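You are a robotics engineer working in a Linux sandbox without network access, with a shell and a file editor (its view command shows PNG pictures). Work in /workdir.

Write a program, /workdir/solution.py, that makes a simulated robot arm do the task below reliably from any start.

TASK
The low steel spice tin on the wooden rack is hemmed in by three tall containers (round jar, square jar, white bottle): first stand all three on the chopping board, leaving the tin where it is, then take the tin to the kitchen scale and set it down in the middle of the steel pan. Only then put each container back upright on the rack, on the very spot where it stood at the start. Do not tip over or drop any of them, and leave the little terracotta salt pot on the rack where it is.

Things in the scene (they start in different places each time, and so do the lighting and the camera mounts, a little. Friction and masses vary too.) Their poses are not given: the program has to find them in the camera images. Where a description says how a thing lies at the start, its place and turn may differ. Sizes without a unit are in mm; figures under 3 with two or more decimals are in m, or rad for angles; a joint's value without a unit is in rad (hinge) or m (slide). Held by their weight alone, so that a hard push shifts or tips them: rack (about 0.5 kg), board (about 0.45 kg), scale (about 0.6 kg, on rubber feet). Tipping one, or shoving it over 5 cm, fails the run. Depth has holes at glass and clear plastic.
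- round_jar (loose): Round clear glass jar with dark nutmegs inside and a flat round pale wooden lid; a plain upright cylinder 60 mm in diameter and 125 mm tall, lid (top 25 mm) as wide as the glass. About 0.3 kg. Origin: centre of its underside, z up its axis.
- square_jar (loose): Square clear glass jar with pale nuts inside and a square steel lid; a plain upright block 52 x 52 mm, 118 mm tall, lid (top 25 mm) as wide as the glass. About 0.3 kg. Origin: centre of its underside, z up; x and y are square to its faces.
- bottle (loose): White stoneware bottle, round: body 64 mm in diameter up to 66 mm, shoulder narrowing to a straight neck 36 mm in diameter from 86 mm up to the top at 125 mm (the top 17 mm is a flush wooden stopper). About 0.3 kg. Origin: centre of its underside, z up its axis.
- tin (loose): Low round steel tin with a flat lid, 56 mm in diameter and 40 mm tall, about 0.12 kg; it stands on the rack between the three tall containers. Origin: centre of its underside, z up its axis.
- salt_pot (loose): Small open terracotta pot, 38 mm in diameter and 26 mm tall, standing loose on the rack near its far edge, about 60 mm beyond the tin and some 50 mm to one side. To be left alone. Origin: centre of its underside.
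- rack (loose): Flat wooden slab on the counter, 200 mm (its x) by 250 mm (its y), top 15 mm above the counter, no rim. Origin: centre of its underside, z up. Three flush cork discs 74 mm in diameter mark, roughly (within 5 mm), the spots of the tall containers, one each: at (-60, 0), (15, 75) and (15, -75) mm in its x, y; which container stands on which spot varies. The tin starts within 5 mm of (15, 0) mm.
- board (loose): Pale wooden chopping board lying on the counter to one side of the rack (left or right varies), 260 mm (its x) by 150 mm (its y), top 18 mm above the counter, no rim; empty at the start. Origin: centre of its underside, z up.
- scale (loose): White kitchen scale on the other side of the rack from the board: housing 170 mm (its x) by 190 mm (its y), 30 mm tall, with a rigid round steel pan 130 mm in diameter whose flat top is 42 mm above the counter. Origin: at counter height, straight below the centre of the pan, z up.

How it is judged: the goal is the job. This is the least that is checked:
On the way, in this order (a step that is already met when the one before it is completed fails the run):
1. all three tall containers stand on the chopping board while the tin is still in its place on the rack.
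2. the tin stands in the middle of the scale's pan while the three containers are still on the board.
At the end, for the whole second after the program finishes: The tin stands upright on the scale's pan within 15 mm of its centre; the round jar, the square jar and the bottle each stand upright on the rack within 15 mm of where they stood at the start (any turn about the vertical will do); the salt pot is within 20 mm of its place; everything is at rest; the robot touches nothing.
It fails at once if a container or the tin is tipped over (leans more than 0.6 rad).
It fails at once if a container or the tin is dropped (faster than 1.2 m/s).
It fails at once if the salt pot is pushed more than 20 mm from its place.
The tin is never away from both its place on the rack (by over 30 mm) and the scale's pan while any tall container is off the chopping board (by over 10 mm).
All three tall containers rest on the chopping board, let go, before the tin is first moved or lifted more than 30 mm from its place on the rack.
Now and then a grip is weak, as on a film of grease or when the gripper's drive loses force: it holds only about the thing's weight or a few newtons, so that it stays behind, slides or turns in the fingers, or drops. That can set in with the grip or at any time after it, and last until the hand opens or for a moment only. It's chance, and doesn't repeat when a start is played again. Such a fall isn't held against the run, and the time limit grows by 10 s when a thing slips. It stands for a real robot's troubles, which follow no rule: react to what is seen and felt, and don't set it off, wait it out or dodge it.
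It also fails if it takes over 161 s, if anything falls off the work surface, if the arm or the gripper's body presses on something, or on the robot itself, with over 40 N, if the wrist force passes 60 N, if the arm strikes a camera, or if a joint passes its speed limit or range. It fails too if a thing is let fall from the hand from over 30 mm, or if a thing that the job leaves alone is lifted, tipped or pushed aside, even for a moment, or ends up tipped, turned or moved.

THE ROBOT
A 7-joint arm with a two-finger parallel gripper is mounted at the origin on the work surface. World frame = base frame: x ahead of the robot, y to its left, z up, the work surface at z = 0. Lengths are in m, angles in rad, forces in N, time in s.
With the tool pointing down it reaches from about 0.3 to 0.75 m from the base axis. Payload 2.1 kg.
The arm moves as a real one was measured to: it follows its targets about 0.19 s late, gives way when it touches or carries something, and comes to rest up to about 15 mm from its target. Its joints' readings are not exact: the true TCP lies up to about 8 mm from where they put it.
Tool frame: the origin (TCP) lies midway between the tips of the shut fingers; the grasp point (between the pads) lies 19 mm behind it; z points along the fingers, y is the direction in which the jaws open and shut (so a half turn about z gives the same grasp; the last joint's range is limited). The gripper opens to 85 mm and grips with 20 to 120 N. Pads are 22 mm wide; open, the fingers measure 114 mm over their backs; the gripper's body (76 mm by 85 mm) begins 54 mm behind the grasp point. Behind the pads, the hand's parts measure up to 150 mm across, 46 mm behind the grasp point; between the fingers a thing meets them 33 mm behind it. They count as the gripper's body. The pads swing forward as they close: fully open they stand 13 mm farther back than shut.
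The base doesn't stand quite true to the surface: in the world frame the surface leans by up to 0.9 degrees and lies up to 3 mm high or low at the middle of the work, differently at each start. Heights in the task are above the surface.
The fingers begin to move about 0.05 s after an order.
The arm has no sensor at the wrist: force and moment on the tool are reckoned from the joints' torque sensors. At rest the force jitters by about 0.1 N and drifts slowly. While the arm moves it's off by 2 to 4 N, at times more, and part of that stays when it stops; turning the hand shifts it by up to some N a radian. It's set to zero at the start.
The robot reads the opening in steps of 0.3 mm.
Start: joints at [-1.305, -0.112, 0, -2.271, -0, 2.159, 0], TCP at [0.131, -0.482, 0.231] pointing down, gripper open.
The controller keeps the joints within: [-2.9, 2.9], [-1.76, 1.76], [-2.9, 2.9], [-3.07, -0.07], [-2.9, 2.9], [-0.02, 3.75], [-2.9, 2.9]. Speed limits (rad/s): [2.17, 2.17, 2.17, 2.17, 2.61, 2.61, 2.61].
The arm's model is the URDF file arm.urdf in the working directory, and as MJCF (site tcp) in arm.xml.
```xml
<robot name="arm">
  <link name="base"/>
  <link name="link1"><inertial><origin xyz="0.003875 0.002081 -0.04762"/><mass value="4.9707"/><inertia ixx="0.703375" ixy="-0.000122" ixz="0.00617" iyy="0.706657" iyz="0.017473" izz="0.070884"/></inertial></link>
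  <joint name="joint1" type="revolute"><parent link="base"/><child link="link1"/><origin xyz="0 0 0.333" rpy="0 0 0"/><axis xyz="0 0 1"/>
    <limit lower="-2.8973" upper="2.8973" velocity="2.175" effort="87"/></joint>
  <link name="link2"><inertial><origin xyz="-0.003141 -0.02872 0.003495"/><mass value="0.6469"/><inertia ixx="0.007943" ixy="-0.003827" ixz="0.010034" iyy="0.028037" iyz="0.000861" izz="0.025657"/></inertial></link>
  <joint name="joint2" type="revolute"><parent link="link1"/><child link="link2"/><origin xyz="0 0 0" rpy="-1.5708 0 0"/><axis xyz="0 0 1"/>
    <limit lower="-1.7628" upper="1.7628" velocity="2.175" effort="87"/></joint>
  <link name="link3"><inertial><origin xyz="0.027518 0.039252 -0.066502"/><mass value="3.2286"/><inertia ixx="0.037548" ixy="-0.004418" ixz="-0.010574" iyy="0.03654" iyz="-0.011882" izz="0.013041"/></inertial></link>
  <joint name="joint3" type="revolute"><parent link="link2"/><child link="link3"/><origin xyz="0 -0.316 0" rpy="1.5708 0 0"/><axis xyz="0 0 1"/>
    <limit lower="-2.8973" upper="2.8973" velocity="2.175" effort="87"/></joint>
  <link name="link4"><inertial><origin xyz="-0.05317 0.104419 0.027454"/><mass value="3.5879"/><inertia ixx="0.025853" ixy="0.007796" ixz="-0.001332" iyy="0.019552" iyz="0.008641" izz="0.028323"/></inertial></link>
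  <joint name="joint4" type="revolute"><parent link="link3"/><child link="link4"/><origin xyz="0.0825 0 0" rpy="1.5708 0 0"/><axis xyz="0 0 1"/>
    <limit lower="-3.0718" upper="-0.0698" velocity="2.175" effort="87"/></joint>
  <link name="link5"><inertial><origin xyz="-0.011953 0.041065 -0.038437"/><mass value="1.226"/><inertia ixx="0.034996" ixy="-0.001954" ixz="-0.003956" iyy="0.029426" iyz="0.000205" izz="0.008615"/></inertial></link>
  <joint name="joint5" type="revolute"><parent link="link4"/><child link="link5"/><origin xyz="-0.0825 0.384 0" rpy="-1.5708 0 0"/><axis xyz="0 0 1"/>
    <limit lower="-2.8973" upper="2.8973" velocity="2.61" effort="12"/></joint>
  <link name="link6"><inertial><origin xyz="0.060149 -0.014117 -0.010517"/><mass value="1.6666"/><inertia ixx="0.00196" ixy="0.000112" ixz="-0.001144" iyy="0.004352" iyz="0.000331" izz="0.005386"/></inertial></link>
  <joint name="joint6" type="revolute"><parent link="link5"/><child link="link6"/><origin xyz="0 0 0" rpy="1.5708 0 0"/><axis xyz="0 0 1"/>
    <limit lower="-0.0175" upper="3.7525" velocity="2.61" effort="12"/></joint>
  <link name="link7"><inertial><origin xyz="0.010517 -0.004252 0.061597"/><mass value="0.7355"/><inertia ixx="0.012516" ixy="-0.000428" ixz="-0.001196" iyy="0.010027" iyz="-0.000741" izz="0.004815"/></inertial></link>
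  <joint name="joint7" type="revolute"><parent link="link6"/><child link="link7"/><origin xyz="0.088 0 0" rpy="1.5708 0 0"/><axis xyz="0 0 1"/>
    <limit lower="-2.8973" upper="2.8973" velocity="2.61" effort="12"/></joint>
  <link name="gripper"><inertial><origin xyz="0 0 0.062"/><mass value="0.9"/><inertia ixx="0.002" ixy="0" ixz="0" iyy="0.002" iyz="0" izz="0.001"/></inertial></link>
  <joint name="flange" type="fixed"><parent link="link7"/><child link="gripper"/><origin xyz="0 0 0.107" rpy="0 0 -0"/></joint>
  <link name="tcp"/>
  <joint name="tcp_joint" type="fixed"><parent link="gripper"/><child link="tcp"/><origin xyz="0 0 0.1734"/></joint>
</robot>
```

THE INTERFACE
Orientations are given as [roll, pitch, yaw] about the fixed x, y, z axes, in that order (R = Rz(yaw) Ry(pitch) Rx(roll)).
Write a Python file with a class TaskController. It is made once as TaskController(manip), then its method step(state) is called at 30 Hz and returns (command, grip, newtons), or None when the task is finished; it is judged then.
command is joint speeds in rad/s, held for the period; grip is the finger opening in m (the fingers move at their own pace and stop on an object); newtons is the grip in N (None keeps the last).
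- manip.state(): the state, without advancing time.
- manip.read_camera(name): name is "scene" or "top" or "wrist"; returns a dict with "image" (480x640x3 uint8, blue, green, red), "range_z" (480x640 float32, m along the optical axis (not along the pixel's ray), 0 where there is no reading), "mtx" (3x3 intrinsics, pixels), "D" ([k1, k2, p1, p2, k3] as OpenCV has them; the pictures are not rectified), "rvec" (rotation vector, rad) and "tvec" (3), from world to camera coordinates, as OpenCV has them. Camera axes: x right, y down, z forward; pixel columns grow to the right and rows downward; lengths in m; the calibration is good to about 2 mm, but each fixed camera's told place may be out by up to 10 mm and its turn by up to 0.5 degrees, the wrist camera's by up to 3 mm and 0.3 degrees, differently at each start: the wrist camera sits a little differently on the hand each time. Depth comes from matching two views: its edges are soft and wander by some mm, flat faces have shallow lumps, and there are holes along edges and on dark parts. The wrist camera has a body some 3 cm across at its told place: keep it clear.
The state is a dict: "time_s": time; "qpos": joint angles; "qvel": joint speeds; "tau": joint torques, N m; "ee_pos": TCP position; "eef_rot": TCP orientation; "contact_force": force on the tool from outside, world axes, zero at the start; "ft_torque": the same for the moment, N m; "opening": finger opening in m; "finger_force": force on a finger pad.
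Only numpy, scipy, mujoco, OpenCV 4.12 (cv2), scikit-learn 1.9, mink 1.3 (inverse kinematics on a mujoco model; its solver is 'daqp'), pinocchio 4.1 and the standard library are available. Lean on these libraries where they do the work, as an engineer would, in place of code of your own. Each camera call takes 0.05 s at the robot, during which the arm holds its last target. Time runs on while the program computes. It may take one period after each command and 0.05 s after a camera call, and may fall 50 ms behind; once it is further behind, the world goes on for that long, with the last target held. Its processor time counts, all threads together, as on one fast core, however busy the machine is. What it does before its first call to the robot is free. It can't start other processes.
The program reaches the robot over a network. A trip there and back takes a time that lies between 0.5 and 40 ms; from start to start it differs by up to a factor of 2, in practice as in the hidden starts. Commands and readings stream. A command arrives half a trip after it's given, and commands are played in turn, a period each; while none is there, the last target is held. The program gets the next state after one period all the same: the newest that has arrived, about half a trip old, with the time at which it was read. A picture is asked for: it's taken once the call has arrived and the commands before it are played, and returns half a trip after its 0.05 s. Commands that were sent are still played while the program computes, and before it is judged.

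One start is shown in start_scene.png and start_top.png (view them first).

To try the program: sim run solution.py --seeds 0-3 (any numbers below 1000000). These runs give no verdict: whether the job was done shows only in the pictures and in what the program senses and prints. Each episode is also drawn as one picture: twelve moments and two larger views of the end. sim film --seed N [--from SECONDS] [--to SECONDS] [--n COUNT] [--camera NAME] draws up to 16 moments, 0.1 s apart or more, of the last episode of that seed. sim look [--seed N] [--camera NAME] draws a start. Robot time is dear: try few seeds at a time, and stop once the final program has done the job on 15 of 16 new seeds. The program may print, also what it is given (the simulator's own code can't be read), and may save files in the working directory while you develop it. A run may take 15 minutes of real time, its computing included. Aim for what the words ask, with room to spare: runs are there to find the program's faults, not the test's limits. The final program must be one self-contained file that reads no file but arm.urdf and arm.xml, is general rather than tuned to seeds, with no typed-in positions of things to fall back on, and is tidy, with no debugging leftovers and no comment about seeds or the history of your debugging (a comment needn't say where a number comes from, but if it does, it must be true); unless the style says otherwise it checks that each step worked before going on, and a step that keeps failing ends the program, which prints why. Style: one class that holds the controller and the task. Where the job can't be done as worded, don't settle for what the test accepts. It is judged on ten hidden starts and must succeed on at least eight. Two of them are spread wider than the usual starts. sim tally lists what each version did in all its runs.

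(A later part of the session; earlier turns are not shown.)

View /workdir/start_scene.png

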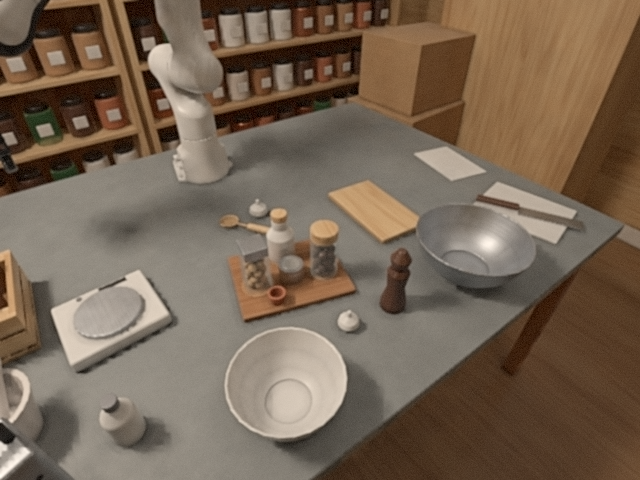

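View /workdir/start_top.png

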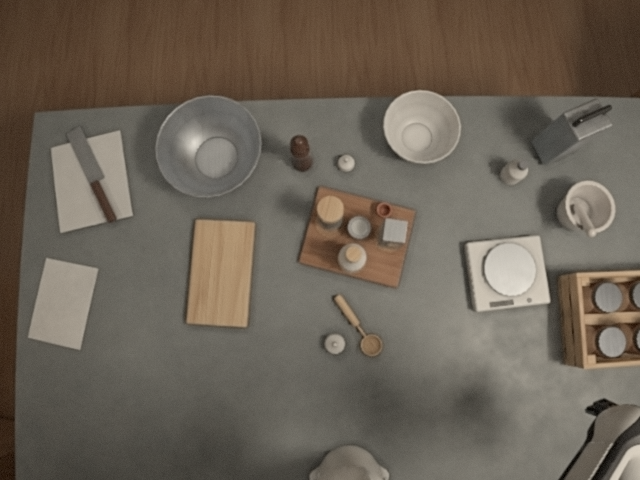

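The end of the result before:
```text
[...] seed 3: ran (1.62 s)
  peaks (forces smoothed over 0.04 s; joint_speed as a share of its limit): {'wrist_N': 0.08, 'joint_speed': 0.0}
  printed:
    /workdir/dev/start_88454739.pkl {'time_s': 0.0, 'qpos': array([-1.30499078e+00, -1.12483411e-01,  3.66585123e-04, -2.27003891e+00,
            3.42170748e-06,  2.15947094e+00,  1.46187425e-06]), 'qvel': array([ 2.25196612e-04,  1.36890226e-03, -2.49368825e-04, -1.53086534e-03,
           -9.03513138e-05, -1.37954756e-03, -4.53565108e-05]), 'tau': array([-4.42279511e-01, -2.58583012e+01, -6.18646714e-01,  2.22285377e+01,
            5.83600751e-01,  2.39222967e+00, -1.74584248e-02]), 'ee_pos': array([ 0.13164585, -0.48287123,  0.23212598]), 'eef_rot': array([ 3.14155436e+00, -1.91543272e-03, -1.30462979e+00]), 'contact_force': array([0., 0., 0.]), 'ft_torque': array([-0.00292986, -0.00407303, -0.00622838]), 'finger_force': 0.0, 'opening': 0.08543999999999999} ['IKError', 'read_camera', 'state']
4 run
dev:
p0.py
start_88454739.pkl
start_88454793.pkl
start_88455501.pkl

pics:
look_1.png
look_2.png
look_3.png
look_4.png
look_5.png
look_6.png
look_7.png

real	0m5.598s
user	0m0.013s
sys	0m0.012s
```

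```bash
cd /workdir; cat > dev/u.py <<'E'
import pickle,glob,cv2,numpy as np
from scipy.spatial.transform import Rotation as Rot
np.set_printoptions(precision=4,suppress=True,linewidth=170)
def cloud(c):
    u,v=np.meshgrid(np.arange(640.),np.arange(480.))
    r=cv2.undistortPoints(np.stack([u,v],-1).reshape(-1,1,2),np.array(c['mtx']),np.array(c['D'])).reshape(480,640,2)
    z=c['range_z'];P=np.dstack([r*z[...,None],z])
    R=cv2.Rodrigues(np.array(c['rvec']))[0]
    return (P-np.ravel(c['tvec']))@R, z>0
def pose(c):
    R=cv2.Rodrigues(np.array(c['rvec']))[0];return -R.T@np.ravel(c['tvec']),R.T
def hm(c,lo=-.02,hi=.15):
    P,ok=cloud(c);h=cv2.applyColorMap((np.clip((P[...,2]-lo)/(hi-lo),0,1)*255).astype('u1'),cv2.COLORMAP_TURBO);h[~ok]=0;return h
E
cat > /tmp/a.py <<'E'
import sys;sys.path.insert(0,'/workdir/dev')
from u import *
for f in sorted(glob.glob('dev/start_*.pkl')):
    d=pickle.load(open(f,'rb'));st=d['st']
    for n in('top','scene','wrist'):
        c=d[n][0];p,R=pose(c);print(n,list(c),p,R[:,2],np.ravel(c['mtx']),c['D'])
        a,b=d[n][0]['range_z'],d[n][1]['range_z'];ok=(a>0)&(b>0);print('  noise',np.median(abs(a-b)[ok]),a[a>0].min())
    Re=Rot.from_euler('xyz',st['eef_rot']).as_matrix();print(Re.T@(p-st['ee_pos']));print(Re.T@R)
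cv2.imwrite('/tmp/m.png',np.vstack([np.hstack([d[n][0]['image'] for n in('top','scene','wrist')]),np.hstack([hm(d[n][0]) for n in('top','scene','wrist')])]))
E
python /tmp/a.py
```

View /tmp/m.png

```text
top ['image', 'range_z', 'mtx', 'D', 'rvec', 'tvec'] [0.3829 0.0419 1.1949] [ 0.1457  0.0122 -0.9893] [479.6961   0.     320.7538   0.     479.6961 235.2348   0.       0.       1.    ] [-0.1151  0.      0.      0.      0.    ]
  noise 0.02209282 0.5361448
scene ['image', 'range_z', 'mtx', 'D', 'rvec', 'tvec'] [ 1.1393 -0.3344  0.6046] [-0.639   0.4173 -0.6462] [376.7927   0.     315.8382   0.     376.7927 238.7071   0.       0.       1.    ] [-0.0428  0.      0.      0.      0.    ]
  noise 0.0022758842 0.3835707
wrist ['image', 'range_z', 'mtx', 'D', 'rvec', 'tvec'] [ 0.1178 -0.4077  0.3739] [ 0.0786 -0.2909 -0.9535] [369.046    0.     321.9985   0.     369.046  238.0616   0.       0.       1.    ] [0.0063 0.     0.     0.     0.    ]
  noise 0.00074002147 0.063207336
[-0.0759 -0.0064 -0.142 ]
[[ 0.      0.9541  0.2995]
 [-1.     -0.0002  0.0007]
 [ 0.0007 -0.2995  0.9541]]
top ['image', 'range_z', 'mtx', 'D', 'rvec', 'tvec'] [0.388  0.0496 1.1922] [ 0.1534  0.0025 -0.9882] [479.6961   0.     320.7538   0.     479.6961 235.2348   0.       0.       1.    ] [-0.1151  0.      0.      0.      0.    ]
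  noise 0.0027016401 0.5429809
scene ['image', 'range_z', 'mtx', 'D', 'rvec', 'tvec'] [ 1.1346 -0.3573  0.5767] [-0.6412  0.4631 -0.612 ] [376.7927   0.     315.8382   0.     376.7927 238.7071   0.       0.       1.    ] [-0.0428  0.      0.      0.      0.    ]
  noise 0.0023275614 0.35498217
wrist ['image', 'range_z', 'mtx', 'D', 'rvec', 'tvec'] [ 0.1177 -0.4078  0.3739] [ 0.0785 -0.2909 -0.9535] [369.046    0.     321.9985   0.     369.046  238.0616   0.       0.       1.    ] [0.0063 0.     0.     0.     0.    ]
  noise 0.0007290691 0.06124473
[-0.0759 -0.0064 -0.142 ]
[[ 0.      0.9541  0.2995]
 [-1.     -0.0002  0.0007]
 [ 0.0007 -0.2995  0.9541]]
top ['image', 'range_z', 'mtx', 'D', 'rvec', 'tvec'] [0.3959 0.0267 1.1747] [ 0.1565  0.0051 -0.9877] [479.6961   0.     320.7538   0.     479.6961 235.2348   0.       0.       1.    ] [-0.1151  0.      0.      0.      0.    ]
  noise 0.0026285648 0.528123
scene ['image', 'range_z', 'mtx', 'D', 'rvec', 'tvec'] [ 1.123  -0.3427  0.6251] [-0.6273  0.434  -0.6466] [376.7927   0.     315.8382   0.     376.7927 238.7071   0.       0.       1.    ] [-0.0428  0.      0.      0.      0.    ]
  noise 0.002288282 0.3758853
wrist ['image', 'range_z', 'mtx', 'D', 'rvec', 'tvec'] [ 0.1178 -0.4077  0.3739] [ 0.0785 -0.2909 -0.9535] [369.046    0.     321.9985   0.     369.046  238.0616   0.       0.       1.    ] [0.0063 0.     0.     0.     0.    ]
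  noise 0.00073349476 0.06238167
[-0.0759 -0.0064 -0.142 ]
[[ 0.      0.9541  0.2995]
 [-1.     -0.0002  0.0007]
 [ 0.0007 -0.2995  0.9541]]
```

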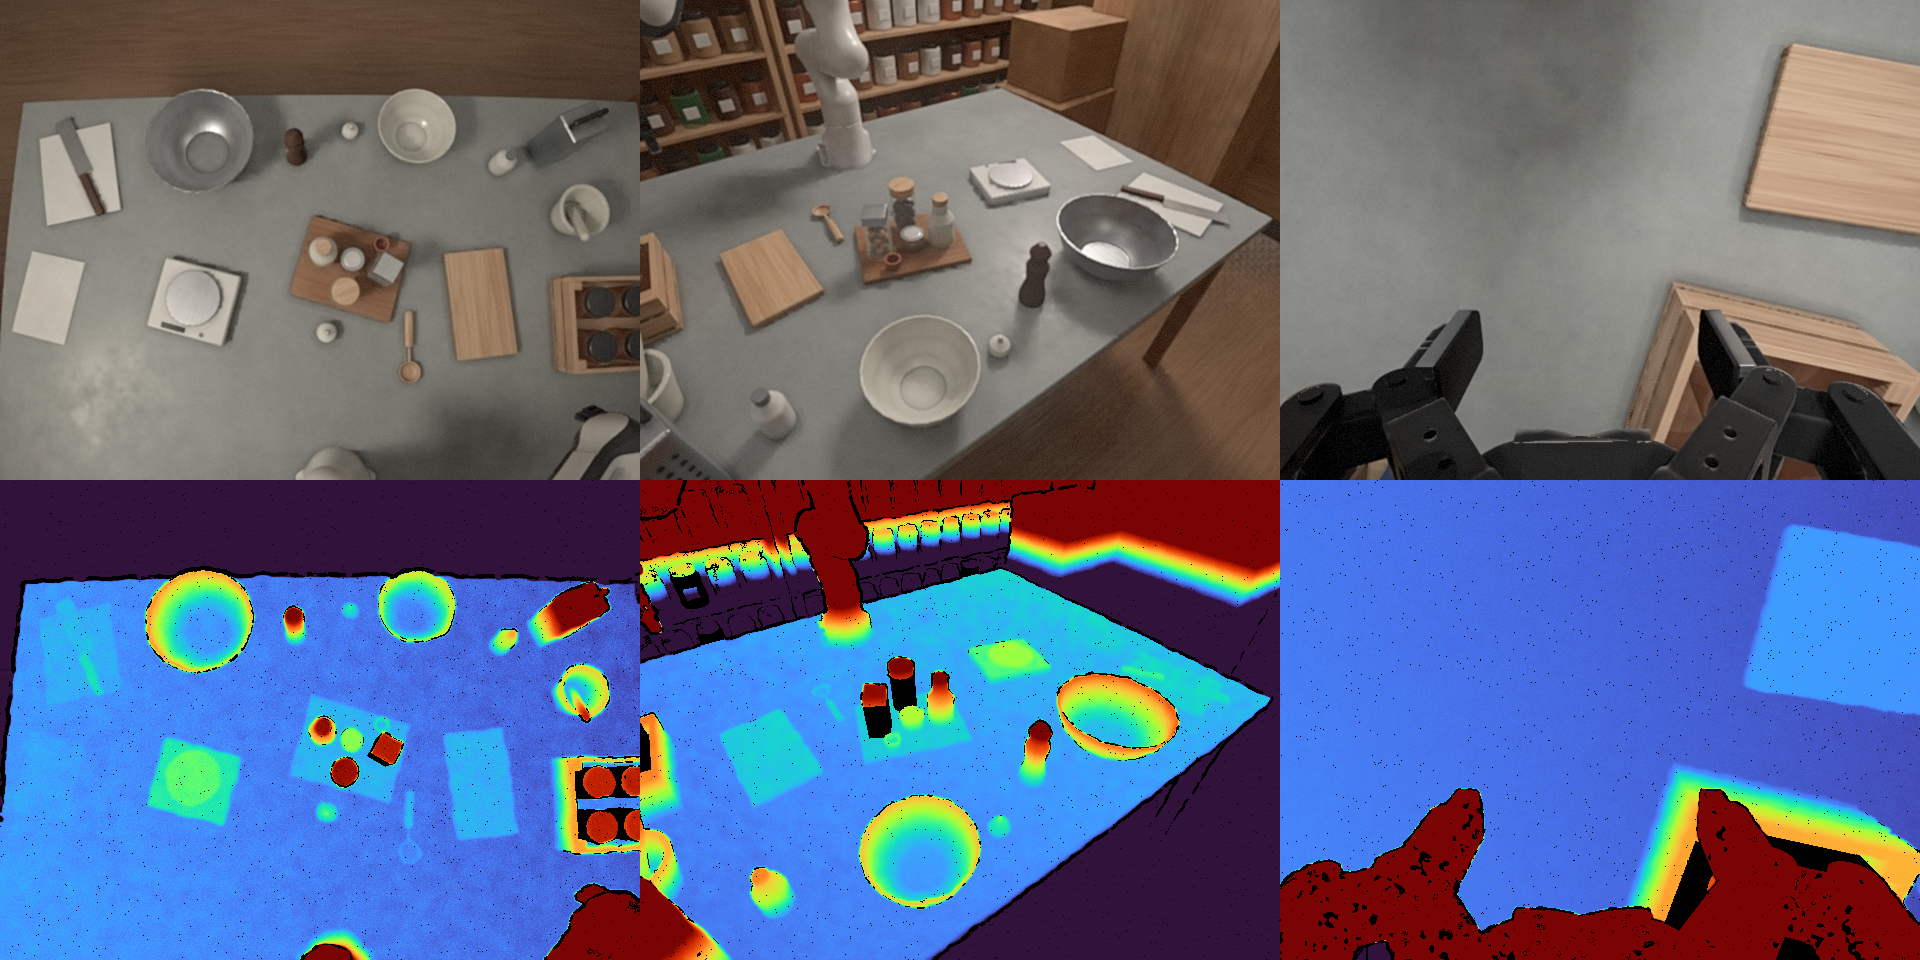

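```bash
cd /workdir; rm dev/start_88454739.pkl; cat > /tmp/a.py <<'E'
import sys;sys.path.insert(0,'/workdir/dev')
from u import *
out=[]
for f in sorted(glob.glob('dev/start_*.pkl')):
    d=pickle.load(open(f,'rb'))
    row=[]
    for n in ('top','scene'):
        c=dict(d[n][0]);a,b=d[n][0]['range_z'],d[n][1]['range_z'];c['range_z']=np.where((a>0)&(b>0),(a+b)/2,np.maximum(a,b))
        P,ok=cloud(c);p=P[ok];p=p[(np.hypot(p[:,0],p[:,1])<.85)&(p[:,0]>.15)]
        A=np.c_[p[:,:2],np.ones(len(p))];k=np.array([0,0,np.median(p[:,2])])
        for t in(.02,.01,.006,.004,.004):
            m=abs(p[:,2]-A@k)<t;k=np.linalg.lstsq(A[m],p[m,2],rcond=None)[0]
        print(n,k,np.std((p[:,2]-A@k)[m]))
        h=P[...,2]-P[...,:2]@k[:2]-k[2]
        im=cv2.applyColorMap((np.clip((h+.01)/.06,0,1)*255).astype('u1'),cv2.COLORMAP_TURBO);im[~ok]=0;row.append(im)
        if n=='top': print([P[v,u] for u,v in((352,260),(480,303),(193,298),(294,135))])
    out.append(np.hstack(row))
cv2.imwrite('/tmp/m.png',np.vstack(out))
E
python /tmp/a.py
cat > dev/p1.py <<'E'
import pickle,time,numpy as np,mujoco,mink
from scipy.spatial.transform import Rotation as Rot
DT=1/30
class TaskController:
    def __init__(s,m):
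        s.m=m;s.model=mujoco.MjModel.from_xml_path('arm.xml');s.cfg=mink.Configuration(s.model)
        s.ft=mink.FrameTask('tcp','site',1.,.5);s.pt=mink.PostureTask(s.model,cost=[0,0,.05,0,0,0,0]);s.pt.set_target(np.zeros(7))
        s.g=s.run();s.log=[];s.pics=[];s.grip=.085;s.N=40
    def ik(s,p,yaw):
        s.cfg.update(s.q);s.ft.set_target(mink.SE3.from_rotation_and_translation(mink.SO3.from_rpy_radians(np.pi,0,yaw),p))
        for _ in range(3): s.cfg.integrate_inplace(mink.solve_ik(s.cfg,[s.ft,s.pt],1,'daqp',1e-6),1)
        return s.cfg.q
    def mv(s,x,T,W=1.2):
        a=s.x.copy();x=np.array(x);n=int(T/DT)
        for i in range(1,n+1):
            u=i/n;u=u**3*(10-15*u+6*u*u);s.x=a+(x-a)*u;q=s.ik(s.x[:3],s.x[3]);v=(q-s.q)/DT;s.q=q;yield v
        for i in range(int(W/DT)): yield np.zeros(7)
    def pic(s): s.pics.append((s.m.read_camera('wrist'),s.m.state()))
    def run(s):
        s.q=s.st['qpos'].copy();s.x=np.r_[s.st['ee_pos'],s.st['eef_rot'][2]]
        yield from s.mv([.40,-.33,.25,-.3],1.6);s.pic()
        yield from s.mv([.47,-.04,.25,0],1.5);s.pic()
        yield from s.mv([.42,-.03,.18,0],1.);s.pic()
        yield from s.mv([.425,-.03,.18,0],.3,.7)
        yield from s.mv([.44,-.03,.18,0],.3,.7)
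        yield from s.mv([.44,-.03,.22,0],2,.3)
        yield from s.mv([.44,-.03,.18,0],2,.3)
        yield from s.mv([.47,-.10,.18,-1.5],1.6);s.pic()
        s.grip=.0
        yield from s.mv(s.x,.1,1.2);s.pic()
    def step(s,st):
        s.st=st;t=time.process_time();v=next(s.g,None)
        if v is None: pickle.dump((s.log,s.pics),open('/workdir/dev/p1.pkl','wb'));return None
        s.log.append((st,s.q.copy(),s.x.copy(),time.process_time()-t));return v,s.grip,s.N
E
sim run dev/p1.py --seeds 0
```

View /tmp/m.png

```text
top [-0.0153  0.0072  0.0059] 0.001770401383455098
[array([ 0.5078, -0.0235,  0.0106]), array([ 0.3937, -0.3361,  0.0153]), array([0.4201, 0.3627, 0.0426]), array([0.8271, 0.1154, 0.0332])]
scene [-0.0119  0.0038  0.0037] 0.0013067793162869976
top [-0.0027  0.0103  0.0069] 0.0017262934760078356
[array([ 0.5133, -0.0399,  0.0593]), array([ 0.4089, -0.3504,  0.0195]), array([0.4279, 0.3345, 0.0512]), array([0.7843, 0.0894, 0.1579])]
scene [-0.0075  0.0147  0.0184] 0.0013125850960726568
seed 0: ran (19.96 s)
  peaks (forces smoothed over 0.04 s; joint_speed as a share of its limit): {'wrist_N': 1.45, 'joint_speed': 0.58}
seed 0 drawn, picture: /workdir/pics/film_5_0.png
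1 run
```

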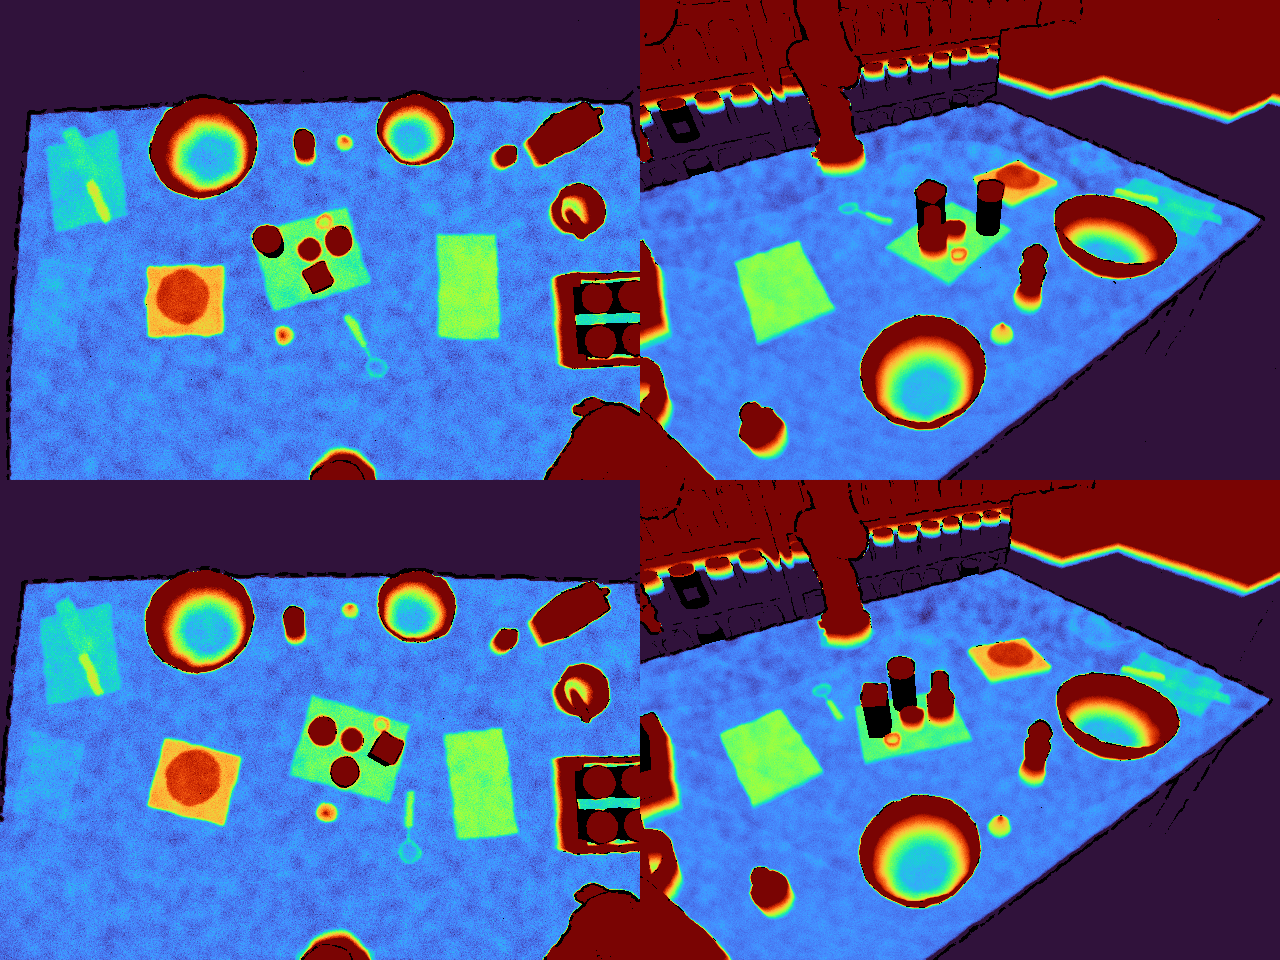

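```bash
cd /workdir; cat > /tmp/a.py <<'E'
import sys;sys.path.insert(0,'/workdir/dev')
from u import *
np.set_printoptions(precision=1,linewidth=220)
L,pics=pickle.load(open('dev/p1.pkl','rb'))
for st,q,x,c in L[::5]:
    print('%.2f'%st['time_s'],x[:3]*1e3,'e',(st['ee_pos']-x[:3])*1e3,'dq',(st['qpos']-q)*1e3,'F',st['contact_force'],'%.1f %.1f %.1f'%(st['opening']*1e3,st['finger_force'],c*1e3))
for c,st in pics:
    p,R=pose(c);Re=Rot.from_euler('xyz',st['eef_rot']).as_matrix();print(Re.T@(p-st['ee_pos'])*1e3)
cv2.imwrite('/tmp/m.png',np.vstack([np.hstack([pics[i][0]['image'] for i in(1,2,4)]),np.hstack([hm(pics[i][0],0,.2) for i in(1,2,4)])]))
E
python /tmp/a.py
```

View /tmp/m.png

```text
0.00 [ 131.6 -482.9  232.1] e [-0. -0. -0.] dq [-0.3 -1.4  0.2 -2.   0.   2.6  0. ] F [0. 0. 0.] 85.4 0.0 0.0
0.17 [ 135.9 -480.4  232.4] e [-4.3 -2.5 -0.3] dq [-9.8  2.5  0.3  1.6  0.   2.8  6.5] F [-0.  -0.   0.2] 84.9 0.0 0.0
0.33 [ 153.8 -470.2  233.6] e [-20.1 -12.1  -1.5] dq [-47.3  17.2   1.7  14.7   0.    4.4  32.5] F [-2.5 -2.1 -0. ] 84.9 0.0 0.0
0.50 [ 187.9 -450.8  235.9] e [-40.4 -27.5  -3.7] dq [-99.   38.5   3.4  32.    0.    8.4  63.6] F [-3.3 -1.2 -1.2] 84.9 0.0 0.0
0.67 [ 234.7 -424.2  239. ] e [-55.2 -41.9  -6.3] dq [-144.3   48.4    6.8   35.6    0.    15.6   90. ] F [-4.3 -1.3 -0.9] 84.9 0.0 1.4
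0.83 [ 286.7 -394.6  242.5] e [-59.8 -48.   -7.3] dq [-165.9   31.5   11.6   13.1    0.    25.4  109.1] F [-5.1 -0.5  1. ] 84.9 0.0 0.0
1.00 [ 335.1 -366.9  245.7] e [-54.6 -43.9  -7.2] dq [-155.9   -0.3   15.6  -23.     0.    36.   117.2] F [-5.3 -0.9 -0.8] 84.9 0.0 0.0
1.17 [ 372.2 -345.8  248.1] e [-43.3 -30.   -6.9] dq [-119.5  -31.3   16.9  -58.1    0.    44.9  109.2] F [-6.3 -0.8 -0.5] 84.9 0.0 0.0
1.33 [ 393.4 -333.8  249.6] e [-26.8 -14.2  -2.5] dq [-72.1 -46.1  16.9 -64.7   0.   43.   84.4] F [-7.  -1.3 -0.4] 84.9 0.0 0.0
1.50 [ 399.8 -330.1  250. ] e [-8.5 -2.2  0.2] dq [-30.4 -34.6  16.9 -45.5   0.   37.5  51.9] F [-7.2 -0.7 -0.9] 84.9 0.0 0.0
1.67 [ 400. -330.  250.] e [ 1.8  2.2 -0.3] dq [-11.1 -17.7  16.9 -27.2   0.   34.2  28.9] F [-7.  -0.6 -1.5] 84.9 0.0 0.0
1.83 [ 400. -330.  250.] e [ 3.   1.  -1.3] dq [-10.2 -10.1  15.7 -20.8   0.   33.2  18.5] F [-6.9 -1.  -1.2] 84.9 0.0 0.0
2.00 [ 400. -330.  250.] e [ 2.6  0.1 -1.4] dq [-10.2  -9.   13.7 -19.5   0.   32.5  14.7] F [-6.2 -0.3 -1.5] 84.9 0.0 0.0
2.17 [ 400. -330.  250.] e [ 2.6  0.  -1.3] dq [-10.2  -9.   13.6 -19.1   0.   32.1  14.1] F [-6.2 -0.  -2. ] 84.9 0.0 0.0
2.33 [ 400. -330.  250.] e [ 2.6  0.  -1.2] dq [-10.2  -9.   13.6 -19.1   0.   32.1  14. ] F [-6.3  0.1 -2. ] 84.9 0.0 0.0
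2.50 [ 400. -330.  250.] e [ 2.6  0.  -1.2] dq [-10.2  -9.   13.6 -19.1   0.   32.1  14. ] F [-6.3 -0.  -2. ] 84.9 0.0 0.0
2.67 [ 400. -330.  250.] e [ 2.6  0.  -1.2] dq [-10.2  -9.   13.6 -19.1   0.   32.1  14. ] F [-6.3 -0.  -2.1] 84.9 0.0 0.0
2.88 [ 400.1 -329.8  250. ] e [ 2.5 -0.2 -1.2] dq [-10.6  -8.7  13.6 -18.7   0.   32.   13.8] F [-6.3 -0.  -2.1] 84.9 0.0 0.0
3.05 [ 402.1 -321.5  250. ] e [ 0.5 -8.5 -1.3] dq [-25.5   2.1  13.6  -6.3   0.   30.3   7.4] F [-6.  -0.1 -2.2] 84.9 0.0 0.0
3.22 [ 408.5 -294.7  250. ] e [ -4.3 -32.3  -1.5] dq [-68.5  34.7  13.6  30.6   0.   23.9 -14.6] F [-7.4 -3.1 -0.8] 84.9 0.0 0.0
3.38 [ 419.6 -248.9  250. ] e [ -6.1 -62.3  -2.4] dq [-123.2   79.9   13.6   79.     0.    14.9  -56.1] F [-7.8 -4.7 -0. ] 84.9 0.0 0.5
3.55 [ 433.5 -191.   250. ] e [ -5.3 -82.3  -4.2] dq [-166.4  100.9   13.6   96.1    0.    12.3  -89.8] F [-8.9 -4.5 -1.4] 84.9 0.0 0.0
3.72 [ 447.8 -132.1  250. ] e [ -3.2 -83.8  -4.1] dq [-178.7   83.1   14.1   75.9    0.    11.6 -100.1] F [-7.6 -4.9 -2.1] 84.9 0.0 0.0
3.88 [459.6 -83.1 250. ] e [ -0.8 -68.7  -2.5] dq [-155.6   47.3   15.7   41.2    0.    11.7  -87.5] F [-6.9 -4.4 -0.8] 84.9 0.0 0.0
4.05 [467.  -52.3 250. ] e [  1.7 -43.7  -1.4] dq [-105.7   21.8   16.1   17.1    0.    11.9  -60. ] F [-8.5 -2.9 -1.2] 84.9 0.0 0.0
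4.22 [469.8 -40.8 250. ] e [  4.8 -17.4  -1.3] dq [-50.7  15.6  16.1  11.    0.   12.  -30.7] F [-6.8 -3.4 -0.6] 84.9 0.0 0.0
4.38 [470. -40. 250.] e [ 6.4 -1.5 -1.3] dq [-17.3  15.2  16.1  10.7   0.   12.1 -13.9] F [-9.6 -4.9 -2.2] 84.9 0.0 0.0
4.55 [470. -40. 250.] e [ 6.5 -0.2 -1.3] dq [-13.5  15.2  15.2  10.7   0.   12.1 -12.6] F [-8.6 -5.  -1.1] 84.9 0.0 0.0
4.72 [470. -40. 250.] e [ 6.4 -1.6 -1.3] dq [-13.5  15.2  11.9  10.7   0.   12.1 -12.6] F [-8.9 -3.8 -0.8] 84.9 0.0 0.0
4.88 [470. -40. 250.] e [ 6.3 -1.9 -1.3] dq [-13.5  15.2  11.4  10.7   0.   12.1 -12.6] F [-9.  -3.7 -1.3] 84.9 0.0 0.0
5.05 [470. -40. 250.] e [ 6.3 -1.9 -1.3] dq [-13.5  15.2  11.4  10.7   0.   12.1 -12.6] F [-9.1 -3.7 -1.1] 84.9 0.0 0.0
5.22 [470. -40. 250.] e [ 6.3 -1.9 -1.3] dq [-13.5  15.2  11.4  10.7   0.   12.1 -12.6] F [-9.1 -3.8 -1. ] 84.9 0.0 0.0
5.38 [470. -40. 250.] e [ 6.3 -1.9 -1.3] dq [-13.5  15.2  11.4  10.7   0.   12.  -12.6] F [-9.  -3.7 -1.1] 84.9 0.0 0.0
5.55 [470. -40. 250.] e [ 6.4 -1.9 -1.2] dq [-13.5  15.3  11.4  10.8   0.   12.  -12.6] F [-9.  -3.9 -1.1] 84.9 0.0 7.5
5.77 [467.1 -39.4 245.9] e [ 9.2 -2.4  2.8] dq [-14.2  19.8  11.4  26.3   0.    1.  -13.3] F [-9.1 -3.8 -1.3] 84.9 0.0 0.0
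5.93 [456.9 -37.4 231.7] e [18.2 -4.4 15.6] dq [-16.8  34.5  11.4  77.2   0.  -38.3 -15.9] F [-7.7 -4.3 -0. ] 84.9 0.0 0.0
6.10 [441.9 -34.4 210.6] e [25.  -6.5 26.2] dq [-20.4  51.9  11.4 128.6   0.  -88.7 -19.9] F [-7.2 -2.3  0.3] 84.9 0.0 0.0
6.27 [428.2 -31.6 191.4] e [26.7 -7.  24.9] dq [-21.6  58.1  11.4 134.3   0.  -94.4 -23.1] F [-7.3 -3.7 -0.1] 84.9 0.0 1.1
6.43 [421.  -30.2 181.3] e [18.8 -5.4 12.7] dq [-19.5  52.7  11.4  95.8   0.  -65.4 -22. ] F [-7.4 -3.7  0.7] 84.9 0.0 0.0
6.60 [420. -30. 180.] e [ 8.  -3.4 -0.1] dq [-16.7  42.7  11.4  48.9   0.  -30.9 -19.6] F [-7.6 -3.9  0.5] 84.9 0.0 0.0
6.77 [420. -30. 180.] e [ 3.5 -2.7 -3.2] dq [-15.9  34.2  11.4  30.8   0.  -20.6 -18.8] F [-7.5 -2.8 -0.3] 84.9 0.0 0.0
6.93 [420. -30. 180.] e [ 3.6 -2.8 -1.7] dq [-15.9  29.2  11.4  29.3   0.  -20.5 -18.7] F [-8.  -2.2 -0.5] 84.9 0.0 0.0
7.10 [420. -30. 180.] e [ 3.8 -2.8 -1.1] dq [-15.9  27.7  11.4  29.3   0.  -20.5 -18.7] F [-8.7 -2.5 -1.2] 84.9 0.0 0.0
7.27 [420. -30. 180.] e [ 3.8 -2.8 -1.1] dq [-15.9  27.7  11.4  29.2   0.  -20.5 -18.7] F [-8.6 -2.5 -1.3] 84.9 0.0 0.0
7.43 [420. -30. 180.] e [ 3.8 -2.8 -1.1] dq [-15.9  27.7  11.4  29.1   0.  -20.5 -18.7] F [-8.4 -2.7 -1.3] 84.9 0.0 0.0
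7.60 [420. -30. 180.] e [ 3.8 -2.8 -1.1] dq [-15.9  27.7  11.4  29.1   0.  -20.5 -18.7] F [-8.5 -2.7 -1.3] 84.9 0.0 0.0
7.77 [420. -30. 180.] e [ 3.8 -2.8 -1.1] dq [-15.9  27.7  11.4  29.1   0.  -20.5 -18.7] F [-8.4 -2.7 -1.4] 84.9 0.0 0.0
7.99 [423. -30. 180.] e [ 0.7 -2.8 -1.1] dq [-16.4  18.5  11.4  19.9   0.  -20.6 -19.2] F [-8.4 -2.7 -1.3] 84.9 0.0 0.9
8.16 [425. -30. 180.] e [-0.9 -2.8 -1. ] dq [-16.8  12.4  11.4  13.9   0.  -19.3 -19.4] F [-8.4 -2.7 -1.4] 84.9 0.0 0.0
8.32 [425. -30. 180.] e [-0.3 -2.7 -0.9] dq [-16.6  12.4  11.4  13.9   0.  -17.3 -19.2] F [-9.2 -3.3 -0.6] 84.9 0.0 0.0
8.49 [425. -30. 180.] e [-0.2 -2.7 -0.8] dq [-16.4  12.4  11.4  13.9   0.  -17.1 -19.1] F [-9.2 -3.2 -0.7] 84.9 0.0 0.0
8.66 [425. -30. 180.] e [-0.2 -2.7 -0.9] dq [-16.4  12.4  11.4  13.9   0.  -17.1 -19.1] F [-9.3 -3.2 -0.7] 84.9 0.0 0.0
8.82 [425. -30. 180.] e [-0.2 -2.7 -0.9] dq [-16.4  12.4  11.4  13.9   0.  -17.1 -19. ] F [-9.2 -3.2 -0.6] 84.9 0.0 0.0
8.99 [434. -30. 180.] e [-9.3 -2.7 -0.8] dq [-17.9 -15.1  11.4 -13.9   0.  -16.6 -20.5] F [-9.3 -3.2 -0.5] 84.9 0.0 0.0
9.16 [440. -30. 180.] e [-12.9  -2.6   0.2] dq [-18.1 -31.6  11.4 -29.3   0.  -12.3 -20.7] F [-10.   -3.1  -1. ] 84.9 0.0 0.0
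9.32 [440. -30. 180.] e [-6.9 -2.2  2.1] dq [-16.4 -20.4  11.4 -13.6   0.  -12.1 -19.2] F [-9.6 -3.3  0.3] 84.9 0.0 0.0
9.49 [440. -30. 180.] e [-4.7 -2.3  1.4] dq [-16.2 -11.5  11.4  -6.    0.  -12.1 -18.9] F [-9.3 -3.8 -0.8] 84.9 0.0 0.0
9.66 [440. -30. 180.] e [-4.5 -2.3  0.8] dq [-16.2  -8.6  11.4  -4.6   0.  -12.1 -18.9] F [-9.6 -4.3 -0.2] 84.9 0.0 0.0
9.82 [440. -30. 180.] e [-4.4 -2.3  0.8] dq [-16.2  -8.5  11.4  -4.5   0.  -12.1 -18.9] F [-9.5 -4.4 -0.1] 84.9 0.0 0.0
9.99 [440.  -30.  180.2] e [-4.4 -2.3  0.6] dq [-16.2  -8.2  11.4  -4.7   0.  -11.5 -18.9] F [-9.6 -4.5  0.1] 84.9 0.0 0.0
10.16 [440.  -30.  181.4] e [-4.3 -2.3 -0.6] dq [-16.2  -6.   11.4  -5.9   0.   -8.  -18.9] F [-9.4 -4.3  0.2] 84.9 0.0 0.0
10.32 [440.  -30.  184.1] e [-3.8 -2.3 -2.8] dq [-16.2  -1.3  11.4  -8.    0.   -0.2 -18.9] F [-9.4 -4.5 -0. ] 84.9 0.0 0.0
10.49 [440.  -30.  188.4] e [-2.5 -2.4 -5.9] dq [-16.2   5.9  11.4 -10.1   0.   12.  -18.9] F [-9.5 -3.4 -1.2] 84.9 0.0 0.0
10.66 [440.  -30.  193.9] e [-0.1 -2.6 -9.2] dq [-16.2  14.9  11.4 -11.7   0.   27.7 -18.9] F [-8.8 -4.2 -1.1] 84.9 0.0 0.0
10.82 [440. -30. 200.] e [  3.2  -2.8 -12.3] dq [-16.1  24.6  11.4 -12.5   0.   45.2 -18.9] F [-9.8 -3.6 -0.5] 84.9 0.0 0.0
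10.99 [440.  -30.  206.1] e [  5.5  -2.9 -14.4] dq [-16.1  31.7  11.4 -11.9   0.   55.  -18.9] F [-8.5 -3.  -2.9] 84.9 0.0 0.0
11.16 [440.  -30.  211.6] e [  6.1  -3.  -13.9] dq [-16.1  32.   11.4 -10.1   0.   53.4 -18.9] F [-9.3 -3.7 -3.6] 84.9 0.0 0.0
11.32 [440.  -30.  215.9] e [  6.2  -3.  -11.9] dq [-16.1  28.3  11.4  -8.2   0.   48.7 -18.9] F [-9.7 -4.2 -3.7] 84.9 0.0 0.0
11.49 [440.  -30.  218.6] e [ 6.2 -3.  -9.6] dq [-16.1  24.   11.4  -6.3   0.   43.2 -18.9] F [-9.  -3.4 -3.3] 84.9 0.0 0.0
11.66 [440.  -30.  219.8] e [ 6.2 -3.  -7.5] dq [-16.1  20.4  11.4  -4.2   0.   38.  -18.9] F [-8.6 -3.1 -2.2] 84.9 0.0 0.0
11.82 [440. -30. 220.] e [ 6.2 -3.  -6.1] dq [-16.1  18.1  11.4  -2.6   0.   34.5 -18.9] F [-7.7 -3.4 -2.5] 84.9 0.0 0.0
11.99 [440. -30. 220.] e [ 6.2 -3.  -5.7] dq [-16.1  17.5  11.4  -2.2   0.   33.6 -18.9] F [-7.3 -3.4 -2.8] 84.9 0.0 0.0
12.16 [440. -30. 220.] e [ 6.2 -3.  -5.7] dq [-16.1  17.5  11.4  -2.2   0.   33.5 -18.9] F [-7.3 -3.4 -2.8] 84.9 0.0 0.0
12.32 [440.  -30.  219.7] e [ 6.2 -3.  -5.4] dq [-16.1  17.   11.4  -1.7   0.   32.5 -18.9] F [-7.4 -3.4 -2.9] 84.9 0.0 0.0
12.49 [440.  -30.  218.2] e [ 6.2 -3.  -3.9] dq [-16.1  15.   11.4   0.5   0.   28.3 -18.9] F [-7.3 -3.4 -2.7] 84.9 0.0 0.0
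12.66 [440.  -30.  215.1] e [ 6.2 -3.  -0.9] dq [-16.1  10.7  11.4   4.8   0.   19.8 -18.9] F [-7.2 -3.3 -2.7] 84.9 0.0 0.0
12.82 [440.  -30.  210.6] e [ 6.2 -3.   3.7] dq [-16.1   4.2  11.4  11.    0.    7.  -18.9] F [-7.2 -3.4 -2.8] 84.9 0.0 0.0
12.99 [440.  -30.  204.9] e [ 5.6 -3.   8.7] dq [-16.1  -4.   11.4  17.4   0.   -9.  -18.8] F [-6.9 -3.9 -1.6] 84.9 0.0 0.0
13.16 [440.  -30.  198.8] e [ 3.1 -2.8 11.2] dq [-16.1  -9.9  11.4  20.7   0.  -26.6 -18.8] F [-6.8 -3.3  0.4] 84.9 0.0 0.0
13.32 [440.  -30.  192.7] e [ 0.4 -2.6 11.8] dq [-16.1 -11.9  11.4  23.3   0.  -41.9 -18.8] F [-9.1 -4.8  1.2] 84.9 0.0 0.0
13.49 [440.  -30.  187.4] e [ 0.1 -2.6 11. ] dq [-16.1 -10.6  11.4  23.    0.  -42.7 -18.7] F [-10.1  -3.    1.3] 84.9 0.0 0.0
13.66 [440.  -30.  183.5] e [ 0.  -2.5  9. ] dq [-16.1  -7.4  11.4  21.1   0.  -38.5 -18.7] F [-8.7 -4.6  0.7] 84.9 0.0 0.0
13.82 [440.  -30.  181.1] e [ 0.  -2.5  6.8] dq [-16.1  -3.6  11.4  19.    0.  -33.2 -18.7] F [-7.9 -3.6  0.7] 84.9 0.0 0.0
13.99 [440.  -30.  180.1] e [ 0.  -2.5  4.8] dq [-16.1   0.1  11.4  17.2   0.  -28.3 -18.7] F [-9.2 -2.7  1.8] 84.9 0.0 0.0
14.16 [440. -30. 180.] e [ 0.1 -2.5  3.6] dq [-16.1   2.6  11.4  16.2   0.  -25.2 -18.7] F [-9.  -2.7  1.4] 84.9 0.0 0.0
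14.32 [440. -30. 180.] e [ 0.1 -2.5  3.4] dq [-16.1   3.1  11.4  16.1   0.  -24.7 -18.7] F [-9.1 -2.8  1.6] 84.9 0.0 0.0
14.49 [440. -30. 180.] e [ 0.1 -2.5  3.4] dq [-16.    3.   11.4  16.    0.  -24.6 -19.6] F [-9.1 -2.9  1.6] 84.9 0.0 0.8
14.66 [440.7 -31.7 180. ] e [-0.6 -0.8  3.4] dq [-12.3   0.5  11.4  13.4   0.  -24.4 -50.6] F [-9.1 -2.8  1.3] 84.9 0.0 0.0
14.82 [443.1 -37.2 180. ] e [-2.8  4.5  3.4] dq [  -0.3   -7.7   10.9    4.7    0.   -23.3 -131.9] F [-8.5 -2.9  1.3] 84.9 0.0 0.0
14.99 [447.3 -46.9 180. ] e [-6.5 11.9  2.9] dq [  20.1  -20.9    5.7  -11.1    0.   -19.1 -232.9] F [-8.8 -1.3  0.9] 84.9 0.0 0.0
15.16 [452.7 -59.6 180. ] e [-11.   17.9   1.8] dq [  35.3  -36.     1.7  -31.2    0.   -12.4 -318. ] F [-8.4 -1.2 -0.9] 84.9 0.0 1.1
15.32 [458.5 -73.1 180. ] e [-13.4  19.9   1.9] dq [  38.9  -45.8    0.2  -42.6    0.    -9.4 -361.3] F [-7.   1.5 -0.4] 84.9 0.0 0.0
15.49 [463.7 -85.3 180. ] e [-12.9  18.4   2.3] dq [  35.   -46.9   -0.6  -43.9    0.    -6.9 -348.1] F [-5.4  1.2  0.2] 84.9 0.0 0.5
15.66 [467.5 -94.2 180. ] e [-10.9  14.4   2. ] dq [  26.6  -39.9   -0.9  -38.1    0.    -4.8 -280.7] F [-1.5  2.5 -1.5] 84.9 0.0 1.0
15.82 [469.5 -98.9 180. ] e [-8.1  9.   1.4] dq [  16.1  -28.1   -0.9  -27.2    0.    -3.6 -179.3] F [-2.9  1.2 -0.7] 84.9 0.0 0.5
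15.99 [ 470. -100.  180.] e [-5.2  4.1  0.6] dq [  7.  -16.1  -0.9 -15.7   0.   -3.3 -81.3] F [-1.1  2.1 -0.5] 84.9 0.0 0.0
16.16 [ 470. -100.  180.] e [-3.7  2.   0.2] dq [  3.4  -9.4  -0.9  -9.5   0.   -3.3 -31.7] F [-0.8  1.7 -0.7] 84.9 0.0 0.0
16.32 [ 470. -100.  180.] e [-3.3  1.9  0. ] dq [  3.3  -8.   -0.9  -8.2   0.   -3.3 -18.4] F [-1.3  1.5  0.3] 84.9 0.0 0.0
16.49 [ 470. -100.  180.] e [-3.2  1.9  0.1] dq [  3.3  -8.   -0.9  -8.1   0.   -3.3 -15.3] F [-0.9  1.4 -0. ] 84.9 0.0 0.0
16.66 [ 470. -100.  180.] e [-3.2  1.9  0.1] dq [  3.3  -8.   -0.9  -8.1   0.   -3.3 -14.6] F [-0.9  1.6 -0.1] 84.9 0.0 0.0
16.82 [ 470. -100.  180.] e [-3.2  1.9  0.1] dq [  3.3  -8.   -0.9  -8.1   0.   -3.3 -14.4] F [-0.9  1.6 -0.1] 84.9 0.0 0.0
16.99 [ 470. -100.  180.] e [-3.2  1.9  0.1] dq [  3.3  -8.   -0.9  -8.1   0.   -3.3 -14.4] F [-0.9  1.5 -0.1] 84.9 0.0 0.0
17.16 [ 470. -100.  180.] e [-3.2  1.9  0.1] dq [  3.3  -8.   -0.9  -8.1   0.   -3.3 -14.4] F [-0.9  1.5 -0.1] 84.9 0.0 0.0
17.38 [ 470. -100.  180.] e [-3.2  1.9  0.1] dq [  3.3  -8.   -0.9  -8.1   0.   -3.3 -14.4] F [-0.8  1.4 -0.3] 83.6 0.0 0.0
17.54 [ 470. -100.  180.] e [-3.2  1.8  0.1] dq [  3.3  -8.   -0.9  -8.    0.   -3.3 -14.4] F [-0.9  1.2 -0.1] 61.1 0.0 0.0
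17.71 [ 470. -100.  180.] e [-3.2  1.8  0.1] dq [  3.3  -8.   -0.9  -8.    0.   -3.3 -14.4] F [-1.   1.1 -0.4] 35.8 0.0 0.0
17.88 [ 470. -100.  180.] e [-3.2  1.8  0.1] dq [  3.3  -8.   -0.9  -8.    0.   -3.3 -14.4] F [-1.   1.3 -0.4] 9.3 0.0 0.0
18.04 [ 470. -100.  180.] e [-3.2  1.9  0.1] dq [  3.3  -8.   -0.9  -8.    0.   -3.3 -14.4] F [-0.9  1.3 -0.3] 0.0 0.0 0.0
18.21 [ 470. -100.  180.] e [-3.2  1.8  0.1] dq [  3.3  -8.   -0.9  -8.    0.   -3.3 -14.4] F [-1.   1.3 -0.3] 0.0 0.0 0.0
18.38 [ 470. -100.  180.] e [-3.2  1.8  0.1] dq [  3.3  -8.   -0.9  -8.    0.   -3.3 -14.4] F [-0.9  1.2 -0.3] 0.0 0.0 0.0
18.54 [ 470. -100.  180.] e [-3.2  1.8  0.1] dq [  3.3  -8.   -0.9  -8.    0.   -3.3 -14.4] F [-0.8  1.2 -0.3] 0.0 0.0 0.0
[ -75.9   -6.4 -142. ]
[ -75.9   -6.4 -142. ]
[ -75.9   -6.4 -142. ]
[ -75.9   -6.4 -142. ]
[ -75.9   -6.4 -142. ]
```

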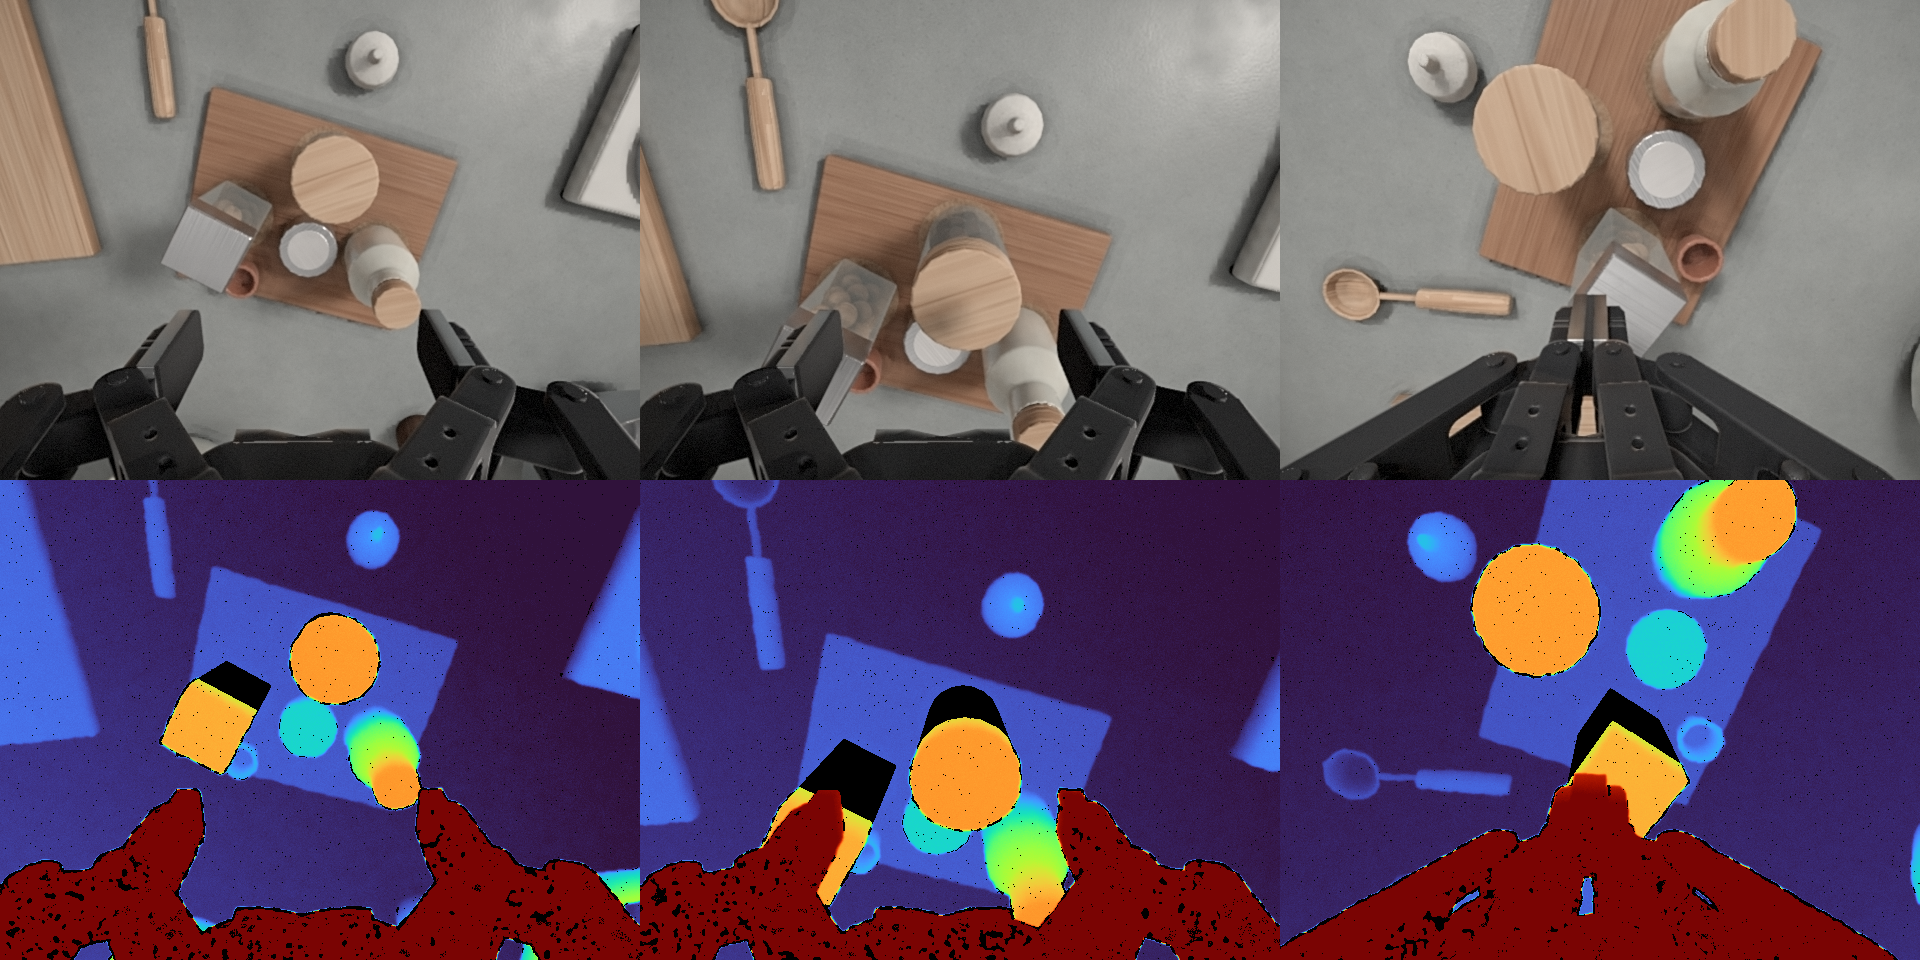

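```bash
cd /workdir; cat > dev/fit.py <<'E'
import sys,os;os.environ['OMP_NUM_THREADS']='1';os.environ['OPENBLAS_NUM_THREADS']='1';sys.path.insert(0,'/workdir/dev')
from u import *
import mujoco
from scipy.optimize import least_squares
from multiprocessing import Pool
p0=np.r_[[40,30,50,25,35,25,10],[4,6,5,5,3,2,1],[.7,.7,.7,.7,.5,.5,.3],500,15,37,2,.05]
class Arm:
    def __init__(s,p,q):
        s.m=mujoco.MjModel.from_xml_path('/workdir/arm.xml');s.m.opt.gravity[:]=0;s.m.opt.timestep=1/300;s.m.opt.integrator=3
        s.m.dof_damping[:]=p[7:14];s.m.dof_frictionloss[:]=p[14:21];s.m.dof_solimp[:,:2]=.999;s.d=mujoco.MjData(s.m);s.d.qpos[:]=q;s.p=p
        s.J=np.zeros((6,7));s.Kx=np.repeat(p[21:23],3);s.Dx=np.repeat(p[23:25],3);mujoco.mj_forward(s.m,s.d);s.F=np.zeros(6)
    def step(s,qt):
        d=s.d;J=s.J;mujoco.mj_jacSite(s.m,d,J[:3],J[3:],0);e=qt-d.qpos
        d.qfrc_applied[:]=s.p[:7]*e+J.T@(s.Kx*(J@e)-s.Dx*(J@d.qvel)+s.F);mujoco.mj_step(s.m,d)
if __name__=='__main__':
    L,_=pickle.load(open('dev/p1.pkl','rb'))
    T=np.array([l[0]['time_s'] for l in L]);Q=np.array([l[0]['qpos'] for l in L]);QT=np.array([l[1] for l in L]);print(T[:8],np.diff(T)[np.diff(T)>.04])
    ts=np.arange(0,T[-1],1/300)
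    def res(x):
        p=p0*np.exp(x);a=Arm(p,Q[0]);qt=np.stack([np.interp(ts-p[25],T,QT[:,j]) for j in range(7)],1);o=[]
        for q in qt:o.append(a.d.qpos.copy());a.step(q)
        o=np.array(o);return np.r_[(np.stack([np.interp(T,ts,o[:,j]) for j in range(7)],1)-Q).ravel()*1e3,x*3]
    with Pool(4) as P:
        def jac(x):
            r=P.map(res,[x]+[x+e*.01 for e in np.eye(len(x))]);return (np.array(r[1:])-r[0]).T/.01
        r=least_squares(res,np.zeros(26),jac,max_nfev=20)
    print(p0*np.exp(r.x),r.fun[:-26].reshape(-1,7).std(0));np.save('dev/par.npy',p0*np.exp(r.x))
E
time python dev/fit.py
```

```text
[0.     0.0333 0.0667 0.1    0.1333 0.1667 0.2    0.2333] [0.0833 0.0833 0.0917 0.0834]
[ 22.4977  42.2901  42.0468  10.6935  39.2135  48.3567   2.5451   4.7115  12.3362   1.4671   5.4788   3.0467   4.8179   0.4282   0.6276   0.6781   0.6768   0.3758
   1.032    1.3004   0.071  260.7901   1.7824  30.381    0.309    0.0578] [1.297  2.9914 1.0886 3.068  0.0646 2.7644 0.963 ]

real	0m8.614s
user	0m24.878s
sys	0m0.172s
```

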